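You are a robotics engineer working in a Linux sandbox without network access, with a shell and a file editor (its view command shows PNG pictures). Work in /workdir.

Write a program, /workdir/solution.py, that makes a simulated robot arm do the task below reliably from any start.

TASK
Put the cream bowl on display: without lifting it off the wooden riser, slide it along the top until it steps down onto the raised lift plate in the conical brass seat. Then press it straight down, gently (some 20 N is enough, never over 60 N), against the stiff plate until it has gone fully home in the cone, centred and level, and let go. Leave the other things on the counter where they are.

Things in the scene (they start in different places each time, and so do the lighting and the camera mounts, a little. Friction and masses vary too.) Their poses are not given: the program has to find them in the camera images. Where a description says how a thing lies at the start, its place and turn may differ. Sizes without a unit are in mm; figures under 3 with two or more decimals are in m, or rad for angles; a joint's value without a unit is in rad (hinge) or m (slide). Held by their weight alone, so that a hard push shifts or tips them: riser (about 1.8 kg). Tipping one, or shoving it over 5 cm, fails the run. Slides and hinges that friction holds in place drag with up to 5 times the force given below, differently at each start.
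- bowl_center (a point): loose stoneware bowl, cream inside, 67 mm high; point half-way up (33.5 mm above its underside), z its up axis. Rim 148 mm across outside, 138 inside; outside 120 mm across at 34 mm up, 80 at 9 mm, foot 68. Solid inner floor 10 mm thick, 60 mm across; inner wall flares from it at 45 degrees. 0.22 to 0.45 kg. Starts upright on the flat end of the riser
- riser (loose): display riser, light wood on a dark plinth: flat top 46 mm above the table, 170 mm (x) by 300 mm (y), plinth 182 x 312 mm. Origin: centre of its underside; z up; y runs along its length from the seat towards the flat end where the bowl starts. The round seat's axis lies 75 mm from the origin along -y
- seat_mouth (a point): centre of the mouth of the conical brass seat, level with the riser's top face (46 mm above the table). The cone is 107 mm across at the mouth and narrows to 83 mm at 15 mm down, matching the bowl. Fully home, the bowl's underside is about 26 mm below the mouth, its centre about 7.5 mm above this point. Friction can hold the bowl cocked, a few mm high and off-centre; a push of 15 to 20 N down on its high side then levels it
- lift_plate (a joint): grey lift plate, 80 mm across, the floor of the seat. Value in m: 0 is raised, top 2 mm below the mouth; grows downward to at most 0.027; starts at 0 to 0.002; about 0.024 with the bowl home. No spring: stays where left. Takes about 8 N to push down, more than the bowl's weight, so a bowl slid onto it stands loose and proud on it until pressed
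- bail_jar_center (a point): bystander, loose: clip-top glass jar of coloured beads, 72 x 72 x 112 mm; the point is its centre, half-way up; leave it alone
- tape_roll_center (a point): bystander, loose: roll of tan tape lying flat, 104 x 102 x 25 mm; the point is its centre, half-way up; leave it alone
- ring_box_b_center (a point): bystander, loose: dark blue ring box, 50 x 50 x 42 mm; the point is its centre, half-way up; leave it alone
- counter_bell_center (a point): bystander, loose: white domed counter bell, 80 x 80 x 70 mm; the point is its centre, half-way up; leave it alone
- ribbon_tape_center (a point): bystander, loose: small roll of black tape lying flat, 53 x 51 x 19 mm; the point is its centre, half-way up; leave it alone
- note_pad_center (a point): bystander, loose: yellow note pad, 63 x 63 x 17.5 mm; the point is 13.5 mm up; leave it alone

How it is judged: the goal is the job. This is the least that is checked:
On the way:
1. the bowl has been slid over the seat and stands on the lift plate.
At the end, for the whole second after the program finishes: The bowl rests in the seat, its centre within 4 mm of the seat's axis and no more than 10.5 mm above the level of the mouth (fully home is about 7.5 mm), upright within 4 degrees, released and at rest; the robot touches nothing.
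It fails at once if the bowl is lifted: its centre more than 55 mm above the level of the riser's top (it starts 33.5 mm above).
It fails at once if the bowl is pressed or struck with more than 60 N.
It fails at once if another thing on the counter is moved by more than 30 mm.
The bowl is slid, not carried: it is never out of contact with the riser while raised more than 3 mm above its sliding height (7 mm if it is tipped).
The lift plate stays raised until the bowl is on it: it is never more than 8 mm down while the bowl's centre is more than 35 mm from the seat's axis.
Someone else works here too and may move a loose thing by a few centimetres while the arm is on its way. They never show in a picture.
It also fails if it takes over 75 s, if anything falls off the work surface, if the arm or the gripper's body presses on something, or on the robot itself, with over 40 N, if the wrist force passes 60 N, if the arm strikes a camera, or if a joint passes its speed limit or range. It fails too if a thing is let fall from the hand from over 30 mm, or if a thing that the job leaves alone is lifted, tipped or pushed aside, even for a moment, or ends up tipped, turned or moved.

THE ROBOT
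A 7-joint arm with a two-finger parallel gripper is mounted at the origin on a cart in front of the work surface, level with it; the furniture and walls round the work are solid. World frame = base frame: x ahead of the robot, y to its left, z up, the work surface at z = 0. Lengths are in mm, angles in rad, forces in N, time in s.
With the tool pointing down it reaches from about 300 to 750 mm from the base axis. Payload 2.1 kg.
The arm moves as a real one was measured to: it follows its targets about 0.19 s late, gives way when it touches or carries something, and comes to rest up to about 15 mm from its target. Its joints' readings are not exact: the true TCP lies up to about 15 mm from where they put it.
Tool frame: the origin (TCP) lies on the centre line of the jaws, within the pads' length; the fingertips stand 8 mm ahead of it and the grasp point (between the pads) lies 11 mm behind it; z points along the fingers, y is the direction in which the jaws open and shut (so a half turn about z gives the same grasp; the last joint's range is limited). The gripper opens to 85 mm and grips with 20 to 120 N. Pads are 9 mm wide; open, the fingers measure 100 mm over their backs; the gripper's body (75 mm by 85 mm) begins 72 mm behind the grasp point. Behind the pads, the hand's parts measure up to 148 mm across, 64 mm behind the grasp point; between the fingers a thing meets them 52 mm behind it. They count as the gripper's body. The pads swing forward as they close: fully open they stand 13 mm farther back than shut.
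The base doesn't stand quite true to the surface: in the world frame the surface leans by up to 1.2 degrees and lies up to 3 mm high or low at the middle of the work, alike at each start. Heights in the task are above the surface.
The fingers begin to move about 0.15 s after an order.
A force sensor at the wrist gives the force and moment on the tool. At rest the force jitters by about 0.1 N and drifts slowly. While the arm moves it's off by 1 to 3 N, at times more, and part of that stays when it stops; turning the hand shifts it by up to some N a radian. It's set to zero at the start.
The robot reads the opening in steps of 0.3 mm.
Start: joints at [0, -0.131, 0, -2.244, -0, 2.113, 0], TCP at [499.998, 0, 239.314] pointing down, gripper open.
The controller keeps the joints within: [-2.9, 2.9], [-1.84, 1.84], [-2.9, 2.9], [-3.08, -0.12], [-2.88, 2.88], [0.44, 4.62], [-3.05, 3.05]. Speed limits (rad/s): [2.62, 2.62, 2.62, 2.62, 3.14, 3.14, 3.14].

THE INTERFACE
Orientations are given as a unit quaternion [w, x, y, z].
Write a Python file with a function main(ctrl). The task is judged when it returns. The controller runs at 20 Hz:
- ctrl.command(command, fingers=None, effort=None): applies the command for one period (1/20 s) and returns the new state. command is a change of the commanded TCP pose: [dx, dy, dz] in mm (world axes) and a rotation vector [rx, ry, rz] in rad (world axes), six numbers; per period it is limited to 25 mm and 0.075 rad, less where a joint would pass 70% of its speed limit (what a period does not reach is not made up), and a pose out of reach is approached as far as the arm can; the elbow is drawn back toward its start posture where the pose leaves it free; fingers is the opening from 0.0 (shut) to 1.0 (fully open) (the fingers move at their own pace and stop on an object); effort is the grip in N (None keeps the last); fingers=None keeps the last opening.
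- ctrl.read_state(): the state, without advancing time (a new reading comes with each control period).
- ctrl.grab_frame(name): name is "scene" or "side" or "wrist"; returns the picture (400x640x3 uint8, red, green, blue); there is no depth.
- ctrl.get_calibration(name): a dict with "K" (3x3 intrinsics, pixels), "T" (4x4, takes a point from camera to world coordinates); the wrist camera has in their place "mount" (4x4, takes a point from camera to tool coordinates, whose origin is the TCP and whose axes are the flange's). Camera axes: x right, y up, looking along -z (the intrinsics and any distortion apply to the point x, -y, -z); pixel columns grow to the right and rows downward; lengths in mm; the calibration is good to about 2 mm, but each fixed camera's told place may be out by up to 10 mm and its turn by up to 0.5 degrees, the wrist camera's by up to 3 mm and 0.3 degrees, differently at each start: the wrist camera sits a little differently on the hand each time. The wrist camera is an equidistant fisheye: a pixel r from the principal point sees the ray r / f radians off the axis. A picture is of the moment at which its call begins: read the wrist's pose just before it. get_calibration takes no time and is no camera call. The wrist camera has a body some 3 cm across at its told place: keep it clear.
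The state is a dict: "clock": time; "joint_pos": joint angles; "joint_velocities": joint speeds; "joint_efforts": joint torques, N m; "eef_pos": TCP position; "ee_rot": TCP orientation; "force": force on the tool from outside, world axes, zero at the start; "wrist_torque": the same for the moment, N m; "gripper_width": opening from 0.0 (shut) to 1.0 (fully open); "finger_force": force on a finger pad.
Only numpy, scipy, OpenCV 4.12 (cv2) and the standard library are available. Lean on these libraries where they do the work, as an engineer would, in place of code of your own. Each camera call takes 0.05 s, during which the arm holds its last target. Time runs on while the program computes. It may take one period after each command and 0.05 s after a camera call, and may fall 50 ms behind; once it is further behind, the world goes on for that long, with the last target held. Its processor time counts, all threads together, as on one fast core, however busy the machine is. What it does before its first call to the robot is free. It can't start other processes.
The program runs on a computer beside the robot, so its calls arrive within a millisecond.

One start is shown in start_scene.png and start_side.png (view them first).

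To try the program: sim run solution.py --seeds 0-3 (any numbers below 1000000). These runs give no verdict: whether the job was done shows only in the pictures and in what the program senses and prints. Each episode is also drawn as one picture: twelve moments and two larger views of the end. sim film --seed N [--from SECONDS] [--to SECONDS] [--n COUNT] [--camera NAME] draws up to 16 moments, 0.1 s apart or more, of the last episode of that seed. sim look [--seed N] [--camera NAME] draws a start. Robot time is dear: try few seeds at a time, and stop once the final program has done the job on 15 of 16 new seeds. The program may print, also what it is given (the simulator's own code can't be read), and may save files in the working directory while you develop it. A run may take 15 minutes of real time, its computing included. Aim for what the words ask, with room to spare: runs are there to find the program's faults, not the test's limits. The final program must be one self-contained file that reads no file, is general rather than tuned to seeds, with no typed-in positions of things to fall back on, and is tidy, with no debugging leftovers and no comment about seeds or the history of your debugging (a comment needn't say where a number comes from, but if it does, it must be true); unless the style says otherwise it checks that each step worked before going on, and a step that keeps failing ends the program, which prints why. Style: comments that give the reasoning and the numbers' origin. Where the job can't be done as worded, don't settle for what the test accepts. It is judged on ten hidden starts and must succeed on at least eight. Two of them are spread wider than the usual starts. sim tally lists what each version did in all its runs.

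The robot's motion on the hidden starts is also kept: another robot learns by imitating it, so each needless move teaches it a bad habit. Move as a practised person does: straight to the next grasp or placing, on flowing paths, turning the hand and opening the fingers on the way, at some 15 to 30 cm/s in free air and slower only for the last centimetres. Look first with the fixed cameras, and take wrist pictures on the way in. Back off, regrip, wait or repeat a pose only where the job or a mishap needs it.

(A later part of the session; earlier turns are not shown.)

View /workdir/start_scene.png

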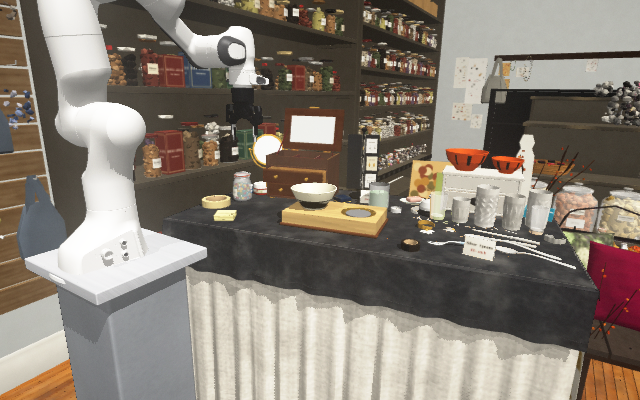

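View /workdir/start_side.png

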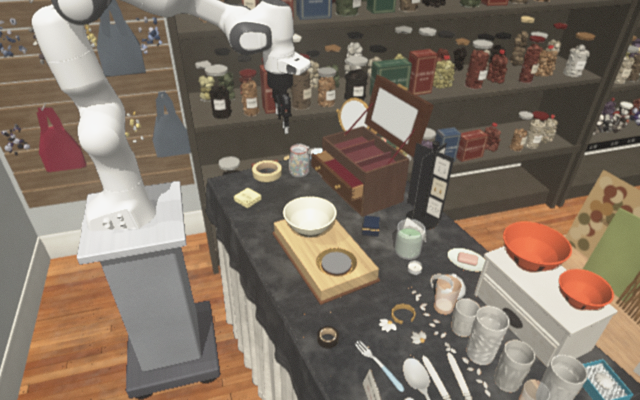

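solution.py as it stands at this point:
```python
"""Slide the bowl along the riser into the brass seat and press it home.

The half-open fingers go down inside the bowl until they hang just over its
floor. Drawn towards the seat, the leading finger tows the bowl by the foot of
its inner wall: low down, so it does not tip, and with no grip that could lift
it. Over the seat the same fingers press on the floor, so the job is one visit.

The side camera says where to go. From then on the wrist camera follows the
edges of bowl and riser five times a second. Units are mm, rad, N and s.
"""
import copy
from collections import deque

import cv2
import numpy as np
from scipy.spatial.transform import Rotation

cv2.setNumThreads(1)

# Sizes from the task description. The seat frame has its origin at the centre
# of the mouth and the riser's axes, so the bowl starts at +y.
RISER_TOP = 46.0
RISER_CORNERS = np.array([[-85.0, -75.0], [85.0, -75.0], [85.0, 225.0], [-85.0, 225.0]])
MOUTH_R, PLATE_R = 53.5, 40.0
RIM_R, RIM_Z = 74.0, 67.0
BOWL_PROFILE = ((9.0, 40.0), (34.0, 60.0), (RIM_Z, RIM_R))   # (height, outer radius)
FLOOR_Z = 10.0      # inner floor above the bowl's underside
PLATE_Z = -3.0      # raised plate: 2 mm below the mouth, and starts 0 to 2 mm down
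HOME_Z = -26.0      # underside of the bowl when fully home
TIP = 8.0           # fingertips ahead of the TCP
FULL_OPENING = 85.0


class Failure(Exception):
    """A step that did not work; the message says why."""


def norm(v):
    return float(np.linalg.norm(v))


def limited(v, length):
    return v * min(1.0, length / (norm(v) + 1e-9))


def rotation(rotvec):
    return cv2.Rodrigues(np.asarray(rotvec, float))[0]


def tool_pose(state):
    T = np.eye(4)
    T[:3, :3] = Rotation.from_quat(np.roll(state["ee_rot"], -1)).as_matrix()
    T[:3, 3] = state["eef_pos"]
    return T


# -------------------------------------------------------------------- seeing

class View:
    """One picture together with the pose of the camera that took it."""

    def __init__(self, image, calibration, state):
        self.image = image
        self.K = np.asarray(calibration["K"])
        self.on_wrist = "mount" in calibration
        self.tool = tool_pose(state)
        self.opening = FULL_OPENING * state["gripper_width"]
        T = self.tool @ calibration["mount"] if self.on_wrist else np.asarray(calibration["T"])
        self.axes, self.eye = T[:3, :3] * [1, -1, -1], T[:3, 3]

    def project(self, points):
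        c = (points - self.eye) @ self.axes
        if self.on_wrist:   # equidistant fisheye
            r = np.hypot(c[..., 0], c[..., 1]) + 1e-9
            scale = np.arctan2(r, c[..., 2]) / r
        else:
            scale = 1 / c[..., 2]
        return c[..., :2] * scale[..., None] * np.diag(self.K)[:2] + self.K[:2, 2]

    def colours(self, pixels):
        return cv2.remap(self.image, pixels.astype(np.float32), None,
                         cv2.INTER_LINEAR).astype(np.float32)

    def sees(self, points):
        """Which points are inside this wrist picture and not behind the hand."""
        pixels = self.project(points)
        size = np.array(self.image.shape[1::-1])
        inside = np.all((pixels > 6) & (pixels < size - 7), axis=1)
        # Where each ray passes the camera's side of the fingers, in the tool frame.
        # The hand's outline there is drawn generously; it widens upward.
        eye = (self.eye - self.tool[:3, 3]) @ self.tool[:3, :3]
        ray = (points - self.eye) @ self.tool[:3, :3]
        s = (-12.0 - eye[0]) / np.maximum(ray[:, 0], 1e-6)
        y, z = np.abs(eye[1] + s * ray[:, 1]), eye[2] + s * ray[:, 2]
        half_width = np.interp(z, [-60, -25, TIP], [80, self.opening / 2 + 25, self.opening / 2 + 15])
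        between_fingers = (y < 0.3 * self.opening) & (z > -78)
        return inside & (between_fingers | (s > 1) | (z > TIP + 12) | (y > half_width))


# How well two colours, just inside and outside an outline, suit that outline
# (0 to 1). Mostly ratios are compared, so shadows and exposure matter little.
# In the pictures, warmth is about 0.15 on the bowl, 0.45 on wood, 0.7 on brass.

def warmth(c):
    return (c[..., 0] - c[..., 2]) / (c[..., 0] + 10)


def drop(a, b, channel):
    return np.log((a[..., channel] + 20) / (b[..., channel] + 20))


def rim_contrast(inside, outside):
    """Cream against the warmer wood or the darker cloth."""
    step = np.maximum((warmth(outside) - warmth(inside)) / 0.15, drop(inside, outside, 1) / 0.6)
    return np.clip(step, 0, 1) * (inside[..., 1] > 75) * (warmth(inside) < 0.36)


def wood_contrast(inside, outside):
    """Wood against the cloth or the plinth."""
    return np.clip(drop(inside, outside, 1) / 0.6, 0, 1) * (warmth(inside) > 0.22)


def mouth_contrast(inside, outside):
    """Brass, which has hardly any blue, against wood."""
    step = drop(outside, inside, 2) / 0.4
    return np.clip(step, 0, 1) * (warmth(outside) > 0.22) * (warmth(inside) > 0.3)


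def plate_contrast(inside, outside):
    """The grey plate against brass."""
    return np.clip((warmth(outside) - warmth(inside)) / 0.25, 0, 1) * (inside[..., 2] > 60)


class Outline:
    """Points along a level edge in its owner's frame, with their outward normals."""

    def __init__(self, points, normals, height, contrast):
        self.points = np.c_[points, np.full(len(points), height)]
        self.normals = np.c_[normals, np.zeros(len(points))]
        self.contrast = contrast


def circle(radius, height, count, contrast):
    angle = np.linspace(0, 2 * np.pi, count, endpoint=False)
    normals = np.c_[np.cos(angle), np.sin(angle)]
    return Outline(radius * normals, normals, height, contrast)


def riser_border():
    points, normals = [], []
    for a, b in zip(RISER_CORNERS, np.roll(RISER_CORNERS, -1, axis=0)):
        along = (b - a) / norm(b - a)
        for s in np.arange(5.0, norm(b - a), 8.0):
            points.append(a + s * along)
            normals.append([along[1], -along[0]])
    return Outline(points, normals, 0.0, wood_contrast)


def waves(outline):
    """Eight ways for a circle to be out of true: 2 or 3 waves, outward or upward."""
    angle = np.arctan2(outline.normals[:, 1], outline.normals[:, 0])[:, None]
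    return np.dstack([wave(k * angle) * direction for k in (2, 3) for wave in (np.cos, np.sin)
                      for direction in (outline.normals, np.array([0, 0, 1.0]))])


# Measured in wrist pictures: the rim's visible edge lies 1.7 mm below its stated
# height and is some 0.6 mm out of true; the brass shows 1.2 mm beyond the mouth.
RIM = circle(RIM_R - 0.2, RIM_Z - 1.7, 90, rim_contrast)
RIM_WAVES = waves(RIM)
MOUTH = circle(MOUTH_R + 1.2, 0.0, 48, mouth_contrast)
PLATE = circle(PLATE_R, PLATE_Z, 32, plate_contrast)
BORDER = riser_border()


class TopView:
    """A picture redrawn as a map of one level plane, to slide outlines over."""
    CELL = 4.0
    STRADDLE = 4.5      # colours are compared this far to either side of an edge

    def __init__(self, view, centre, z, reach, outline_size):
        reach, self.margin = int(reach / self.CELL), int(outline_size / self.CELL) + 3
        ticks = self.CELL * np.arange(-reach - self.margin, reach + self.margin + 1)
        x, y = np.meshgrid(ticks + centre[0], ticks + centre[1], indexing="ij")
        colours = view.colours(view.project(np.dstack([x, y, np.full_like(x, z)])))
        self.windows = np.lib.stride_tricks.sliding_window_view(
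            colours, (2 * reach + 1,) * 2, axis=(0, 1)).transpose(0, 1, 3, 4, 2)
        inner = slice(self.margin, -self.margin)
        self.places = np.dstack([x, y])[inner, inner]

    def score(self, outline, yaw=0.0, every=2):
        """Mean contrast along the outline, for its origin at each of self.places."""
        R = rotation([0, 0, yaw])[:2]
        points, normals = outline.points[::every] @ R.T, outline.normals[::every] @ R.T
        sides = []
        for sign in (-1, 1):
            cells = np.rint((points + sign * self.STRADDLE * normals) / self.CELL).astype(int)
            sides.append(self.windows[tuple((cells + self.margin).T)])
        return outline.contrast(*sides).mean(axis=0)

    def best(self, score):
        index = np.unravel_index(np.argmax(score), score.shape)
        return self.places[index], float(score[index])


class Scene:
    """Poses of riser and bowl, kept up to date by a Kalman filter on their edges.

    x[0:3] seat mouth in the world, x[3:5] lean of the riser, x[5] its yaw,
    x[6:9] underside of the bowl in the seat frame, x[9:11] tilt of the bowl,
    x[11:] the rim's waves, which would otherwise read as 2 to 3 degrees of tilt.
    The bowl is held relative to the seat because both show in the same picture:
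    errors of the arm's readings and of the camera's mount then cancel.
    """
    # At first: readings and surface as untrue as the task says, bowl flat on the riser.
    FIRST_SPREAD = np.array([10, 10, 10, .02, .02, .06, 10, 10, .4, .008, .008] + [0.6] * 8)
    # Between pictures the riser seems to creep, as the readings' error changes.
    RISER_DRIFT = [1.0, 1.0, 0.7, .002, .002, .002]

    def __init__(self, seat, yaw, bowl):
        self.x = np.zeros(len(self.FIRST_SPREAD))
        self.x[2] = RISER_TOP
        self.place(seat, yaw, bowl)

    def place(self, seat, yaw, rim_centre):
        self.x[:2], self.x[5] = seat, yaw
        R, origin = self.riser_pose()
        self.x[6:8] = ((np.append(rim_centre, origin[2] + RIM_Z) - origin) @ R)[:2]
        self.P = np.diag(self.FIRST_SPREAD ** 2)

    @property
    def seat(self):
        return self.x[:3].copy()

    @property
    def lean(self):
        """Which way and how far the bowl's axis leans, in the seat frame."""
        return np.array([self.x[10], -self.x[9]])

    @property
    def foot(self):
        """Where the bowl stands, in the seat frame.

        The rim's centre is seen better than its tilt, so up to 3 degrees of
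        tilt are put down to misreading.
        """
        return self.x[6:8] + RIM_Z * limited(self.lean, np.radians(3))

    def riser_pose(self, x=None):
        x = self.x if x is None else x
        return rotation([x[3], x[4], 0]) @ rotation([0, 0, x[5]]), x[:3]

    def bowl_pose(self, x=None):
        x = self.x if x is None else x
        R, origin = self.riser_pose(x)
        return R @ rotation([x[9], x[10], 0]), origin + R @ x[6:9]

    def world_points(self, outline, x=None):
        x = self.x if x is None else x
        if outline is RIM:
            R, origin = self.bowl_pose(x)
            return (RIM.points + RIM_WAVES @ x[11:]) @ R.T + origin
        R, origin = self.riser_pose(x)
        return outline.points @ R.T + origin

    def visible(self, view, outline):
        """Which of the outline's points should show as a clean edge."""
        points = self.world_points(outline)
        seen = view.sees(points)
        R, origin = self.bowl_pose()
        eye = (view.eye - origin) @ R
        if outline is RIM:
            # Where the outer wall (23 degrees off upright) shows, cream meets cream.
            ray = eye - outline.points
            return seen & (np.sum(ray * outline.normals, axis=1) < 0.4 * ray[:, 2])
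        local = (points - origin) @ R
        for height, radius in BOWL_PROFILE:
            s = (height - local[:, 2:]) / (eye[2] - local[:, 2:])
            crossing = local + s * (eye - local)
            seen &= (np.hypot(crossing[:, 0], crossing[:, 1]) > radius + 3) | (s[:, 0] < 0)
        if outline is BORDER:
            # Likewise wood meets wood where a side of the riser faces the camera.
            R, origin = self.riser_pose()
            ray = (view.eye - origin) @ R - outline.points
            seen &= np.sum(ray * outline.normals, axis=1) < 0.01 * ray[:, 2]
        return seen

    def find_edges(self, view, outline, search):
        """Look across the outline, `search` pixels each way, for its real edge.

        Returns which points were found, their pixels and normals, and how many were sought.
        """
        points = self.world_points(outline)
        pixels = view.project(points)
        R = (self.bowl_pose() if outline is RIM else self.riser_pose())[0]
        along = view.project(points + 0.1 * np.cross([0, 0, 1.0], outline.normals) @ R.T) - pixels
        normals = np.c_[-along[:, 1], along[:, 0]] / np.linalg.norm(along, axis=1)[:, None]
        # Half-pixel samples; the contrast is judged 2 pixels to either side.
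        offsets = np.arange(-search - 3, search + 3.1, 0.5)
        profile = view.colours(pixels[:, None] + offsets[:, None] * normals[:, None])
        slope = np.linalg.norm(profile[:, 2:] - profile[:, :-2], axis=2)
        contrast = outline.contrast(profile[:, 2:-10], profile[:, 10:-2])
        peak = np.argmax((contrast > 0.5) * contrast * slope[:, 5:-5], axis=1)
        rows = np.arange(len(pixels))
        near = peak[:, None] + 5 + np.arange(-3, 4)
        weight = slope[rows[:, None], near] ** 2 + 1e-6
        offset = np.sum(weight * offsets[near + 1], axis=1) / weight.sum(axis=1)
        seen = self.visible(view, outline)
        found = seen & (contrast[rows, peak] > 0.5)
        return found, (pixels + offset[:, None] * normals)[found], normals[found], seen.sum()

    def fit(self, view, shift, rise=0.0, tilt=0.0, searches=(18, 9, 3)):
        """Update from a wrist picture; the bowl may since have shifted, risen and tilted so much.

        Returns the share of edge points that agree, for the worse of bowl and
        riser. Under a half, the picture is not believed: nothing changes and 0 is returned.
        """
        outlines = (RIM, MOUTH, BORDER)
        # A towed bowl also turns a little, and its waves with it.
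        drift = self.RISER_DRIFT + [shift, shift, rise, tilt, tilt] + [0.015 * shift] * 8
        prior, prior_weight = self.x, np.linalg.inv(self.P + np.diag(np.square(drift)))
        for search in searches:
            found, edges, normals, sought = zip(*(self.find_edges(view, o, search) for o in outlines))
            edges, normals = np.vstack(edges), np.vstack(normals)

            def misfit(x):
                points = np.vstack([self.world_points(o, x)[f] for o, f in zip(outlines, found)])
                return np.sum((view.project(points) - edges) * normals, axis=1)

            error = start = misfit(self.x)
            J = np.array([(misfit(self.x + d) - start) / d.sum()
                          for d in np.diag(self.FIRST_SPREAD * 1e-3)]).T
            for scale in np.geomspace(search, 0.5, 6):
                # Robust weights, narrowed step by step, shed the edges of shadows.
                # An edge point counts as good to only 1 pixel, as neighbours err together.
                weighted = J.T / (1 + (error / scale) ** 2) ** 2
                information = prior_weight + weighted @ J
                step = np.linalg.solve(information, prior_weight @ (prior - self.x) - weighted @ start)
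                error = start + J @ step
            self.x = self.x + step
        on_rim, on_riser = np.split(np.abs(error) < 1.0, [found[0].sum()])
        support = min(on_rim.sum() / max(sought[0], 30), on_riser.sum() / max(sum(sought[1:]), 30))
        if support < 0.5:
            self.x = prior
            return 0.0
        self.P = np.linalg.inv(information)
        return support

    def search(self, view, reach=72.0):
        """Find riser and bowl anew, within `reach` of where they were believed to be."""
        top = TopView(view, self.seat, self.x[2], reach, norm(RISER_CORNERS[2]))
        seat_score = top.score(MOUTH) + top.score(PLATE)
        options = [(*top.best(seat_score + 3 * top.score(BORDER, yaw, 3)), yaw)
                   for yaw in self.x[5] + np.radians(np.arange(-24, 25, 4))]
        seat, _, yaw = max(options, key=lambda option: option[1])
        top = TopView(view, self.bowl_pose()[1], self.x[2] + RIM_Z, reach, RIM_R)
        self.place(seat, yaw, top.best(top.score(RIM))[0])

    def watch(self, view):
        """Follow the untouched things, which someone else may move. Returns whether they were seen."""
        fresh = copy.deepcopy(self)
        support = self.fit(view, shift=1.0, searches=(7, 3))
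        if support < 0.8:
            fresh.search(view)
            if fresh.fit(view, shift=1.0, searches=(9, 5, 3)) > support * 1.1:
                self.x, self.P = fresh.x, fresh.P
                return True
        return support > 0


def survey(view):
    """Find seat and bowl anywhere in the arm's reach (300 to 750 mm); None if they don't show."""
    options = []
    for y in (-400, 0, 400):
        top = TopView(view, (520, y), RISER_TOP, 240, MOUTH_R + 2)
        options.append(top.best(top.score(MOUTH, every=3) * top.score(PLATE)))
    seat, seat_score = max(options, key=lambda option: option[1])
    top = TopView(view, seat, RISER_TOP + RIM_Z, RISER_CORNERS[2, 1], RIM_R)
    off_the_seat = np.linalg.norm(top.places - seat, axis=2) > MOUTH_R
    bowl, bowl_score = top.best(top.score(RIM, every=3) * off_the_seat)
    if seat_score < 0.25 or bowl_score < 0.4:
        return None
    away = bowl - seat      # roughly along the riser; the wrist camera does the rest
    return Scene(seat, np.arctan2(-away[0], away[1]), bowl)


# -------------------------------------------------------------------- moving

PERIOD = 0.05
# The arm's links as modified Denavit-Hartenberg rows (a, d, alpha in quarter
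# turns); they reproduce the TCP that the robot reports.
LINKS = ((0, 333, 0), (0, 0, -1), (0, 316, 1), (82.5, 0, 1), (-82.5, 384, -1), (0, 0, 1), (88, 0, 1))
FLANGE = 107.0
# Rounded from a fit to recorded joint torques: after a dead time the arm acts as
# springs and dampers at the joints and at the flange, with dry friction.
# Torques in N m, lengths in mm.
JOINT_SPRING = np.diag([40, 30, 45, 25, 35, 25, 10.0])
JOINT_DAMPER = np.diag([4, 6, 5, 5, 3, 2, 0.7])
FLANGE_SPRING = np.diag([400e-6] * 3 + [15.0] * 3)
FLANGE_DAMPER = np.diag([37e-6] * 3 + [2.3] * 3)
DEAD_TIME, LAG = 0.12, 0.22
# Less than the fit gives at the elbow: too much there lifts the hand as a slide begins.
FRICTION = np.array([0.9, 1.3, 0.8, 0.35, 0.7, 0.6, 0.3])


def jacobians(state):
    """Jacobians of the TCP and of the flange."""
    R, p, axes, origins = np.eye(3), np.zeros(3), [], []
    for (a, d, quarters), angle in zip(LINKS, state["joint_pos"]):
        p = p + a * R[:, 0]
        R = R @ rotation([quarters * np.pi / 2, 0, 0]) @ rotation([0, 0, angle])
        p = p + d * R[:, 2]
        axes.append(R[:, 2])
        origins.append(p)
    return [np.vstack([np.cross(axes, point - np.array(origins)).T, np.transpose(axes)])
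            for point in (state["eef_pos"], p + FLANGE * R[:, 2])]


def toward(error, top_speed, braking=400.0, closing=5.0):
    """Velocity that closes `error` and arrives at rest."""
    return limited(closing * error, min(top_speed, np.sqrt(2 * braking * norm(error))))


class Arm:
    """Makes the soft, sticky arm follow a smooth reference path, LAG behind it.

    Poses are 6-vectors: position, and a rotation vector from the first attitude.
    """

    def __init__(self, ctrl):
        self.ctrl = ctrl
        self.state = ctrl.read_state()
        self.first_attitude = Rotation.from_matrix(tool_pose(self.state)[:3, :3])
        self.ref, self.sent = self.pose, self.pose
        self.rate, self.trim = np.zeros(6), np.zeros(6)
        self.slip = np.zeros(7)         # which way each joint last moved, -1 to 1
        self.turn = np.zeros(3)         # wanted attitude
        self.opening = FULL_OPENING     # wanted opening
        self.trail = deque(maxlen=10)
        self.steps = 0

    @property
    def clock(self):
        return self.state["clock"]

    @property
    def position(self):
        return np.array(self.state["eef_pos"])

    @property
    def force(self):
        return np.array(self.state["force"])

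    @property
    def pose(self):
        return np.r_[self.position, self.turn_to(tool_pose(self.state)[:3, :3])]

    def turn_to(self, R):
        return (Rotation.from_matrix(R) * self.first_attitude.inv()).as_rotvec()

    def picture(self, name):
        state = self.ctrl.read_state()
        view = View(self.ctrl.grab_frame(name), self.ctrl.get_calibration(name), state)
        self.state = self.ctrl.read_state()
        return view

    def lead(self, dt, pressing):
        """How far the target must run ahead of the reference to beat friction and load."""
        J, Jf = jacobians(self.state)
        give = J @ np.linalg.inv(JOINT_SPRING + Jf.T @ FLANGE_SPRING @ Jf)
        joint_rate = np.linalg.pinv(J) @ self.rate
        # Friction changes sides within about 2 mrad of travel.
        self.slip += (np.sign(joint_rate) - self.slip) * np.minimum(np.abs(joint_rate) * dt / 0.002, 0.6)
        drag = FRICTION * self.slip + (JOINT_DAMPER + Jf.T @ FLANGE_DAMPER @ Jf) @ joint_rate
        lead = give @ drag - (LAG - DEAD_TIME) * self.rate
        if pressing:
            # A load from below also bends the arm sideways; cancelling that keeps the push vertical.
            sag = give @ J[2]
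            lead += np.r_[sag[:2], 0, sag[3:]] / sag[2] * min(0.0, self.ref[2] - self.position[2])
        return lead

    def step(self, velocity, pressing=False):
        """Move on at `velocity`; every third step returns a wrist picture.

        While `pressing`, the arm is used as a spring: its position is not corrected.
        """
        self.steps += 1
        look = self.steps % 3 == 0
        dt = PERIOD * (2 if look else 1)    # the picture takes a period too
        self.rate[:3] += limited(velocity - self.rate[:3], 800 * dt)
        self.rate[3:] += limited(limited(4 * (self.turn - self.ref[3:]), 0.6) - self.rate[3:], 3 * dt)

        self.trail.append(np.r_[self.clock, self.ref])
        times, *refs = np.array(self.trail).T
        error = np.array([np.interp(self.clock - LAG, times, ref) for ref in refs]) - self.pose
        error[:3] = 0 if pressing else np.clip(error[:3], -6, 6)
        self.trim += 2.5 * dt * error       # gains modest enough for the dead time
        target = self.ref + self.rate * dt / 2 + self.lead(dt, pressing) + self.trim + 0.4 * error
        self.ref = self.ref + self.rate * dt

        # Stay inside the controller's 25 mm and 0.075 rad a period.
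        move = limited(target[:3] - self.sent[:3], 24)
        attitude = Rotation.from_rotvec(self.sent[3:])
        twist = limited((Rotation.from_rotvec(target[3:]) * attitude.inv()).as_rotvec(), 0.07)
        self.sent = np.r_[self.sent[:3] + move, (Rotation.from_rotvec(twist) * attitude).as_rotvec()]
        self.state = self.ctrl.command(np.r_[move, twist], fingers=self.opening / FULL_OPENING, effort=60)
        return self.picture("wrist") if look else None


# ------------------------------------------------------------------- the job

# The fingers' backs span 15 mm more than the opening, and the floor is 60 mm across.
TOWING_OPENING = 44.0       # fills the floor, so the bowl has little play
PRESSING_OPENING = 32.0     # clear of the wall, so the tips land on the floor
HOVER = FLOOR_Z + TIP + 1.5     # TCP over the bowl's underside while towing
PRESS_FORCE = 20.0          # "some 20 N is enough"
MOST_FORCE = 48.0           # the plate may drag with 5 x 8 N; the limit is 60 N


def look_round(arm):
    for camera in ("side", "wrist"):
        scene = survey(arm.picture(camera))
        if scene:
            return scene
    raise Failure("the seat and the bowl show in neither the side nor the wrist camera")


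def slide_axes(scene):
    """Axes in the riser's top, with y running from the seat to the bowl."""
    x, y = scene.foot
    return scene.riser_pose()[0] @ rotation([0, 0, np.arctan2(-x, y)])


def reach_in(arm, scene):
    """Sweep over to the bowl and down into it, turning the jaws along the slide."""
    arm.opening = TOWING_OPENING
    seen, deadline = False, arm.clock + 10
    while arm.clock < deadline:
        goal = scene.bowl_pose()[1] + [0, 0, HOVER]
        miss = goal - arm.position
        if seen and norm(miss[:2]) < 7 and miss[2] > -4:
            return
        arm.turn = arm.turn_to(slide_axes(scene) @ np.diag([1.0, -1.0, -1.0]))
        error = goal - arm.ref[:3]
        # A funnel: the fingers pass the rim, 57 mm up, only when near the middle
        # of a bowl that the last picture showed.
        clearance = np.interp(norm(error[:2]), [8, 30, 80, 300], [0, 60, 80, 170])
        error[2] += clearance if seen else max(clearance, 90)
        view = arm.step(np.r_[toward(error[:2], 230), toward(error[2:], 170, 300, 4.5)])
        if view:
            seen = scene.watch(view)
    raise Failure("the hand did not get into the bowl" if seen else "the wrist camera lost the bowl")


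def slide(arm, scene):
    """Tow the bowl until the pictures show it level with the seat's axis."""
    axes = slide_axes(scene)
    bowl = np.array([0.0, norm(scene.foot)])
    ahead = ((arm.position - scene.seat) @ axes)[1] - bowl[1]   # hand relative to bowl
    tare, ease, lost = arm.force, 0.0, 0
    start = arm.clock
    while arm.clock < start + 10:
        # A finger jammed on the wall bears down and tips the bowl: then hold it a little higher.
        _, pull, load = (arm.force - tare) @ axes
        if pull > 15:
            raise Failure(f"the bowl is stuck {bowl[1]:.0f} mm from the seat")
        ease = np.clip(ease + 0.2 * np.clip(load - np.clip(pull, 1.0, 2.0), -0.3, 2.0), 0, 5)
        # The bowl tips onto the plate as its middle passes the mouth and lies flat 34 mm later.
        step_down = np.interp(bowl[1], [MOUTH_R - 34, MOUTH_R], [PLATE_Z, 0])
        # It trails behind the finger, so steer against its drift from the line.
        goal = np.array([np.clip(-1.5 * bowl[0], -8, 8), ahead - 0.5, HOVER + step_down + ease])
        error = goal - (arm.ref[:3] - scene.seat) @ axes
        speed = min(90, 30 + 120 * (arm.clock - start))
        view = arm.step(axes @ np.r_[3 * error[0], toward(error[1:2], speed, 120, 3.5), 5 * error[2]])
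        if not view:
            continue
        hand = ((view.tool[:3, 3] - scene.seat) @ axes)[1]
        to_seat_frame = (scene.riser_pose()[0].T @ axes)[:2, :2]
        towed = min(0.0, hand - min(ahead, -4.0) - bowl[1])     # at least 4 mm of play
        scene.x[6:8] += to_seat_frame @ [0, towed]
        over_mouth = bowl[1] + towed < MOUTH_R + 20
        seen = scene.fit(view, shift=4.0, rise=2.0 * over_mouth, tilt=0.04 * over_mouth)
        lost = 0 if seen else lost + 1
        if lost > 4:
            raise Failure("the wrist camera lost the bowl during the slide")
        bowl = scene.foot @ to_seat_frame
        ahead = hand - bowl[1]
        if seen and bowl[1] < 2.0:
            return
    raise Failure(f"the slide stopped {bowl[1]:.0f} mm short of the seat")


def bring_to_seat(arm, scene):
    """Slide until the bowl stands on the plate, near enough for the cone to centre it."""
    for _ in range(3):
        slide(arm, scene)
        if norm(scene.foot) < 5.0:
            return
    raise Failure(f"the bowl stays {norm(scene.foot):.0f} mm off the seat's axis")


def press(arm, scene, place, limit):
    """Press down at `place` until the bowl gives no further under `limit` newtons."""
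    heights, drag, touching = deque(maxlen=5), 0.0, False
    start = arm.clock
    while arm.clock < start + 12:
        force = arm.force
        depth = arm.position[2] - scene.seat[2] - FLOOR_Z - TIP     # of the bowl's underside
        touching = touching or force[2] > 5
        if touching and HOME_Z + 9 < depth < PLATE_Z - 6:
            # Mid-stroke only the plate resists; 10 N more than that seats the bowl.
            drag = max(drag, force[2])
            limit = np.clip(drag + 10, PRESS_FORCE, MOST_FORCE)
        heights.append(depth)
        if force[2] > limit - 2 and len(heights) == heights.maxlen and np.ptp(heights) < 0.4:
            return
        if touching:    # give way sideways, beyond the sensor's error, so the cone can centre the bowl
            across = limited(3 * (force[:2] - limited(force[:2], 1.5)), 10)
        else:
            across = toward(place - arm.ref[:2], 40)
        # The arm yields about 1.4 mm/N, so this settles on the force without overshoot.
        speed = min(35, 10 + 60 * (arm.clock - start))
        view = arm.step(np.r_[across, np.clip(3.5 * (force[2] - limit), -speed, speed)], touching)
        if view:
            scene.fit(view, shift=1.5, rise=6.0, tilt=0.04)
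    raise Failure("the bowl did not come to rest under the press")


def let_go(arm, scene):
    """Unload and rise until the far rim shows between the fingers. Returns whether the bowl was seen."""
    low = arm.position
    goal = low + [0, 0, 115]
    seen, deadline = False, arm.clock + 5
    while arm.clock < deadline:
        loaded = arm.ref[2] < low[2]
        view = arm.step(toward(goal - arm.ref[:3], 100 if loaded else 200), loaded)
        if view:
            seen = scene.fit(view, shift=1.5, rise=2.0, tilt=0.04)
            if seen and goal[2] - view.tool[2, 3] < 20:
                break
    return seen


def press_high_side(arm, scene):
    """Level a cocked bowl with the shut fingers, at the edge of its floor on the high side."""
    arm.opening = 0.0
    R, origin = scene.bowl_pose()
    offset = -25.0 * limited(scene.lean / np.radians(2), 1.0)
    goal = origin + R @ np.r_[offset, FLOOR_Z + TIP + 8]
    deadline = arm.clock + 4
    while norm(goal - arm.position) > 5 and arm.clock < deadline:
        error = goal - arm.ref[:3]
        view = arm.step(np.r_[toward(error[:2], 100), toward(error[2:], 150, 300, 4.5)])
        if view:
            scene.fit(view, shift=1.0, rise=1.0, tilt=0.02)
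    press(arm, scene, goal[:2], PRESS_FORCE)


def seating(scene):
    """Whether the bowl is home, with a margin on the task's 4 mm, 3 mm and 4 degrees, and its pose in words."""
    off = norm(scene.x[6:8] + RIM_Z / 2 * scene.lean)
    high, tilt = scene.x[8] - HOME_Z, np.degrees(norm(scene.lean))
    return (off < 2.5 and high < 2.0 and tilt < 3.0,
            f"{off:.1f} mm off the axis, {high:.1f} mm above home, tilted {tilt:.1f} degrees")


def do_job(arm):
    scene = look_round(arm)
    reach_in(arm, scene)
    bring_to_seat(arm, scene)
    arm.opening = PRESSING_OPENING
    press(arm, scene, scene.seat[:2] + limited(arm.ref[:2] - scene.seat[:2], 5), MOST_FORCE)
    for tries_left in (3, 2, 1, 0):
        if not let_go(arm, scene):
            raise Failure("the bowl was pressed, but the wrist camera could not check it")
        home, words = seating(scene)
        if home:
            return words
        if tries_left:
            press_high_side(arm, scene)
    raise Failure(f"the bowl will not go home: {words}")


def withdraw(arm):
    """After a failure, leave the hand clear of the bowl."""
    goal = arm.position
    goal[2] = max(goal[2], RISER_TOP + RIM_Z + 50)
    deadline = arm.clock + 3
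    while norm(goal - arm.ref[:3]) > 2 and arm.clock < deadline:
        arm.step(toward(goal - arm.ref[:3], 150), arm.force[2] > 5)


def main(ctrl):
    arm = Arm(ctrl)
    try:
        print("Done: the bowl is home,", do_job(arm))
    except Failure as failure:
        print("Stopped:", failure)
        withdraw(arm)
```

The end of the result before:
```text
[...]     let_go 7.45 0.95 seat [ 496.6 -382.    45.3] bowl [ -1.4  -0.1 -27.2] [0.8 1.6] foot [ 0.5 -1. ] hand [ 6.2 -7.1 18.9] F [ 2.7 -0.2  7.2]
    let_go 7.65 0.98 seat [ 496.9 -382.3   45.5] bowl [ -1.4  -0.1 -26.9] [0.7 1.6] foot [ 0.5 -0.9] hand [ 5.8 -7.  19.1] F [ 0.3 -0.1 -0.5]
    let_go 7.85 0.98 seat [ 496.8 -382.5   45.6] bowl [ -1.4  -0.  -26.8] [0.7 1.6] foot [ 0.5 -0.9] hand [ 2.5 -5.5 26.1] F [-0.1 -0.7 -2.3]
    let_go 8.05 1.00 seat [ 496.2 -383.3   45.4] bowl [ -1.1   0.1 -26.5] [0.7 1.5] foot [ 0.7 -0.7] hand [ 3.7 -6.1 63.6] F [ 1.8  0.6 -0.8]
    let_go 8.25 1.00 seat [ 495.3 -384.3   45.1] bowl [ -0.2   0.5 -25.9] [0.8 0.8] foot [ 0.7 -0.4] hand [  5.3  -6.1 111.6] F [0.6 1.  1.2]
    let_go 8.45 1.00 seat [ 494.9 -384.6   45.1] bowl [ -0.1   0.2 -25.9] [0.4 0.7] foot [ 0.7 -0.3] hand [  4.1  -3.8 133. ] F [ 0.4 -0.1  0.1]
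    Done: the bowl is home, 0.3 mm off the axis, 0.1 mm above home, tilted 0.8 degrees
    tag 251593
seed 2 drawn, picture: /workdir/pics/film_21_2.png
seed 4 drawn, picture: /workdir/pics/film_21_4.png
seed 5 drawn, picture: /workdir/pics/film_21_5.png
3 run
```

```bash
cd /workdir; python3 - <<'E'
s=open('solution.py').read()
s=s.replace("ahead - 0.5, HOVER","ahead - 1.0, HOVER").replace("speed, 120, 3.5)","speed, 130, 4.5)").replace("min(35, 10 + 60 * (arm.clock - start))","min(35, 18 + 60 * (arm.clock - start))").replace("if seen and bowl[1] < 2.0","if seen and bowl[1] < 2.5")
open('solution.py','w').write(s)
E
for o in "9,0" "0,9"; do cat > inj.py <<E

_foot=Scene.foot.fget
Scene.foot=property(lambda s:_foot(s)-np.array([$o]))
E
cat solution.py inj.py logp.py rec.py > inject.py; sim run inject.py --seeds 4 | grep -v -E 'watch|slide [23]' | sed -E 's/seat \[[^]]*\]//;s/foot \[[^]]*\]//'; done
```

```text
seed 4: ran (9.55 s)
  peaks (forces smoothed over 0.04 s; joint_speed as a share of its limit): {'wrist_N': 20.39, 'joint_speed': 0.17}
  printed:
    slide 4.05 1.00  bowl [ 5.2 16.9 -4.6] [ 0.3 -0.2]  hand [-0.2 -6.1 23.6] F [-0.3  1.2 -0.3]
    slide 4.25 1.00  bowl [ 5.8  9.  -4.9] [0.2 0.3]  hand [ 0.4 -6.  23.9] F [-0.1  1.4  0.7]
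    slide 4.45 1.00  bowl [ 6.3  4.7 -5. ] [0.3 0.5]  hand [ 0.8 -6.  23.9] F [-0.   1.7  1.9]
    slide 4.65 1.00  bowl [ 6.   2.3 -5.2] [0.3 0.9]  hand [ 0.7 -6.1 24. ] F [0.7 1.8 2.1]
    press 4.85 0.98  bowl [ 6.   1.7 -5.1] [0.4 0.9]  hand [ 0.1 -6.2 23.9] F [0.4 0.4 0.8]
    press 5.05 0.97  bowl [ 6.1  1.6 -5.3] [0.4 0.8]  hand [-0.9 -7.  20.4] F [-2.   2.   6.7]
    press 5.25 0.97  bowl [ 6.1  1.6 -5.5] [0.5 0.8]  hand [-1.  -7.  20.5] F [-1.   0.8  8.1]
    press 5.45 1.00  bowl [ 6.2  1.5 -6.4] [0.3 0.8]  hand [-1.3 -6.8 20.2] F [-0.7  0.1  8.4]
    press 5.65 0.97  bowl [  6.4   1.7 -11.2] [0.4 0.6]  hand [-1.5 -6.8 20.1] F [0.2 0.2 8.9]
    press 5.85 0.97  bowl [  6.5   1.8 -18. ] [0.7 0.2]  hand [-1.6 -6.9 19.9] F [-1.7  0.5 12.7]
    press 6.05 0.97  bowl [  6.    1.6 -19.8] [ 0.9 -0.9]  hand [-1.8 -6.8 19.5] F [-1.2  0.8 14. ]
    press 6.25 0.97  bowl [  5.6   1.4 -20.9] [ 0.8 -1.5]  hand [-2.1 -6.7 19.4] F [-1.6  0.3 14.6]
    press 6.45 1.00  bowl [  4.6   1.3 -23.5] [ 1.  -2.6]  hand [-2.5 -6.7 19.2] F [-2.  -0.2 15.1]
    press 6.65 0.98  bowl [  3.8   0.9 -25.5] [ 1.1 -3.4]  hand [-2.8 -6.7 19. ] F [-3.1  1.2 20. ]
    press 6.85 0.98  bowl [  3.6   1.  -25.6] [ 1.2 -3.3]  hand [-2.7 -6.8 19.1] F [-2.   0.6 17.9]
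    press 7.05 0.98  bowl [  3.5   0.9 -25.6] [ 1.1 -3.2]  hand [-2.6 -6.7 19.2] F [-2.   0.5 19.4]
    let_go 7.25 0.98  bowl [  3.2   0.9 -25.7] [ 1.1 -2.9]  hand [-2.4 -6.7 19.3] F [ 0.1  0.1 13.1]
    let_go 7.45 1.00  bowl [  2.7   0.7 -25.6] [ 0.9 -2.5]  hand [-2.7 -6.7 19.5] F [0.8 0.4 3.4]
    let_go 7.65 0.98  bowl [  2.4   0.6 -25.6] [ 0.7 -2.2]  hand [-2.5 -6.7 20.1] F [ 0.2  0.8 -1. ]
    let_go 7.85 0.98  bowl [  2.1   0.6 -25.6] [ 0.7 -1.8]  hand [-2.6 -5.2 36.4] F [ 0.3  0.1 -1.3]
    let_go 8.05 0.98  bowl [  2.    0.8 -25.5] [ 0.7 -1.7]  hand [-0.6 -3.6 83.1] F [ 0.6 -0.4  1. ]
    let_go 8.25 0.98  bowl [  2.6   0.9 -25.3] [ 1.  -2.3]  hand [ -0.3  -3.7 125. ] F [0.4 0.3 2. ]
    Done: the bowl is home, 1.3 mm off the axis, 0.7 mm above home, tilted 2.5 degrees
    tag 231674
seed 4 drawn, picture: /workdir/pics/film_22_4.png
1 run
seed 4: ran (9.95 s)
  peaks (forces smoothed over 0.04 s; joint_speed as a share of its limit): {'wrist_N': 24.81, 'joint_speed': 0.16}
  printed:
    slide 4.05 0.95  bowl [ 0.8 21.2 -2.4] [ 3.  -0.5]  hand [-4.1 -7.6 22.1] F [-0.4  0.4 -0.5]
    slide 4.25 1.00  bowl [ 0.3 15.4 -4.5] [0.2 0.1]  hand [-1.9 -6.8 24.1] F [-0.4  1.1  0.6]
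    slide 4.45 1.00  bowl [ 0.4 14.  -4.5] [-0.   0.3]  hand [-0.6 -6.6 24.3] F [-0.4  1.5  1.2]
    slide 4.65 0.98  bowl [ 0.4 12.5 -4.6] [0.2 0.5]  hand [ 0.2 -6.7 24.4] F [0.1 1.9 1.6]
    slide 4.85 0.98  bowl [ 0.4 11.1 -4.5] [0.2 0.6]  hand [ 0.5 -6.7 24.4] F [0.4 1.9 2.1]
    press 5.05 1.00  bowl [ 0.5 10.8 -4.6] [0.3 0.5]  hand [ 0.2 -6.8 24.4] F [0.4 0.7 0.1]
    press 5.25 0.98  bowl [ 0.7 10.8 -4.6] [0.4 0.3]  hand [-1.5 -8.9 22.1] F [-1.   1.6  5.4]
    press 5.45 0.98  bowl [ 0.5 10.8 -4.7] [0.7 0.5]  hand [-1.2 -8.9 22. ] F [-1.3  1.3  7.9]
    press 5.65 0.97  bowl [ 0.5 10.8 -5.7] [0.7 0.4]  hand [-1.3 -8.8 21.9] F [-0.1  0.5  8.7]
    press 5.85 0.97  bowl [  0.4  10.7 -10.5] [0.5 0.4]  hand [-1.3 -8.6 21.8] F [-0.5  0.1  8.9]
    press 6.05 0.95  bowl [  0.8  10.4 -15. ] [ 2.8 -0.2]  hand [-1.7 -8.8 20. ] F [-0.4  0.1 12.7]
    press 6.25 0.98  bowl [  1.1   9.6 -16.5] [3.2 0.1]  hand [-1.6 -8.9 19.9] F [-0.5 -0.5 14. ]
    press 6.45 0.98  bowl [  1.5   8.2 -18.8] [ 3.4 -0.1]  hand [-1.7 -9.1 19.8] F [ 0.2 -2.2 15.3]
    press 6.65 1.00  bowl [  1.5   5.7 -22.2] [ 3.3 -0.7]  hand [-2.  -9.  19.7] F [-0.1 -2.9 16.8]
    press 6.85 1.00  bowl [  1.2   3.1 -25.5] [ 3.3 -1. ]  hand [-2.1 -9.1 19.5] F [-4.4  1.1 23.4]
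    press 7.05 1.00  bowl [  1.1   2.6 -25.7] [ 2.7 -0.9]  hand [-2.  -8.7 19.7] F [-3.3  0.6 23.9]
    press 7.25 1.00  bowl [  1.2   2.5 -25.7] [ 2.7 -1. ]  hand [-2.1 -8.7 19.6] F [-1.5 -0.6 22.5]
    let_go 7.45 1.00  bowl [  1.2   2.5 -25.6] [ 2.7 -1. ]  hand [-2.1 -8.7 19.6] F [ 0.3 -0.8 20.9]
    let_go 7.65 0.98  bowl [  1.2   2.5 -25.4] [ 2.7 -1. ]  hand [-2.1 -8.6 19.8] F [ 2.5 -1.1  9. ]
    let_go 7.85 0.98  bowl [  0.9   2.4 -25.3] [ 2.5 -0.8]  hand [-2.3 -8.5 20.1] F [ 1.2 -0.2  0.6]
    let_go 8.05 0.98  bowl [  0.8   2.5 -25.1] [ 2.4 -0.7]  hand [-4.6 -6.  23.7] F [ 0.3 -0.1 -1.3]
    let_go 8.25 0.98  bowl [  0.6   2.5 -25.1] [ 2.5 -0.5]  hand [-3.4 -4.5 54.2] F [ 0.5  0.6 -0.1]
    let_go 8.45 0.98  bowl [  0.8   2.6 -25.2] [ 2.6 -0.7]  hand [ -0.4  -3.9 104.5] F [-1.1  0.4  1.6]
    let_go 8.65 0.98  bowl [  0.6   2.5 -25.2] [ 2.5 -0.5]  hand [ -1.7  -3.8 133.5] F [0.1 0.1 0.9]
    Done: the bowl is home, 1.1 mm off the axis, 0.8 mm above home, tilted 2.5 degrees
    tag 231674
seed 4 drawn, picture: /workdir/pics/film_23_4.png
1 run
```

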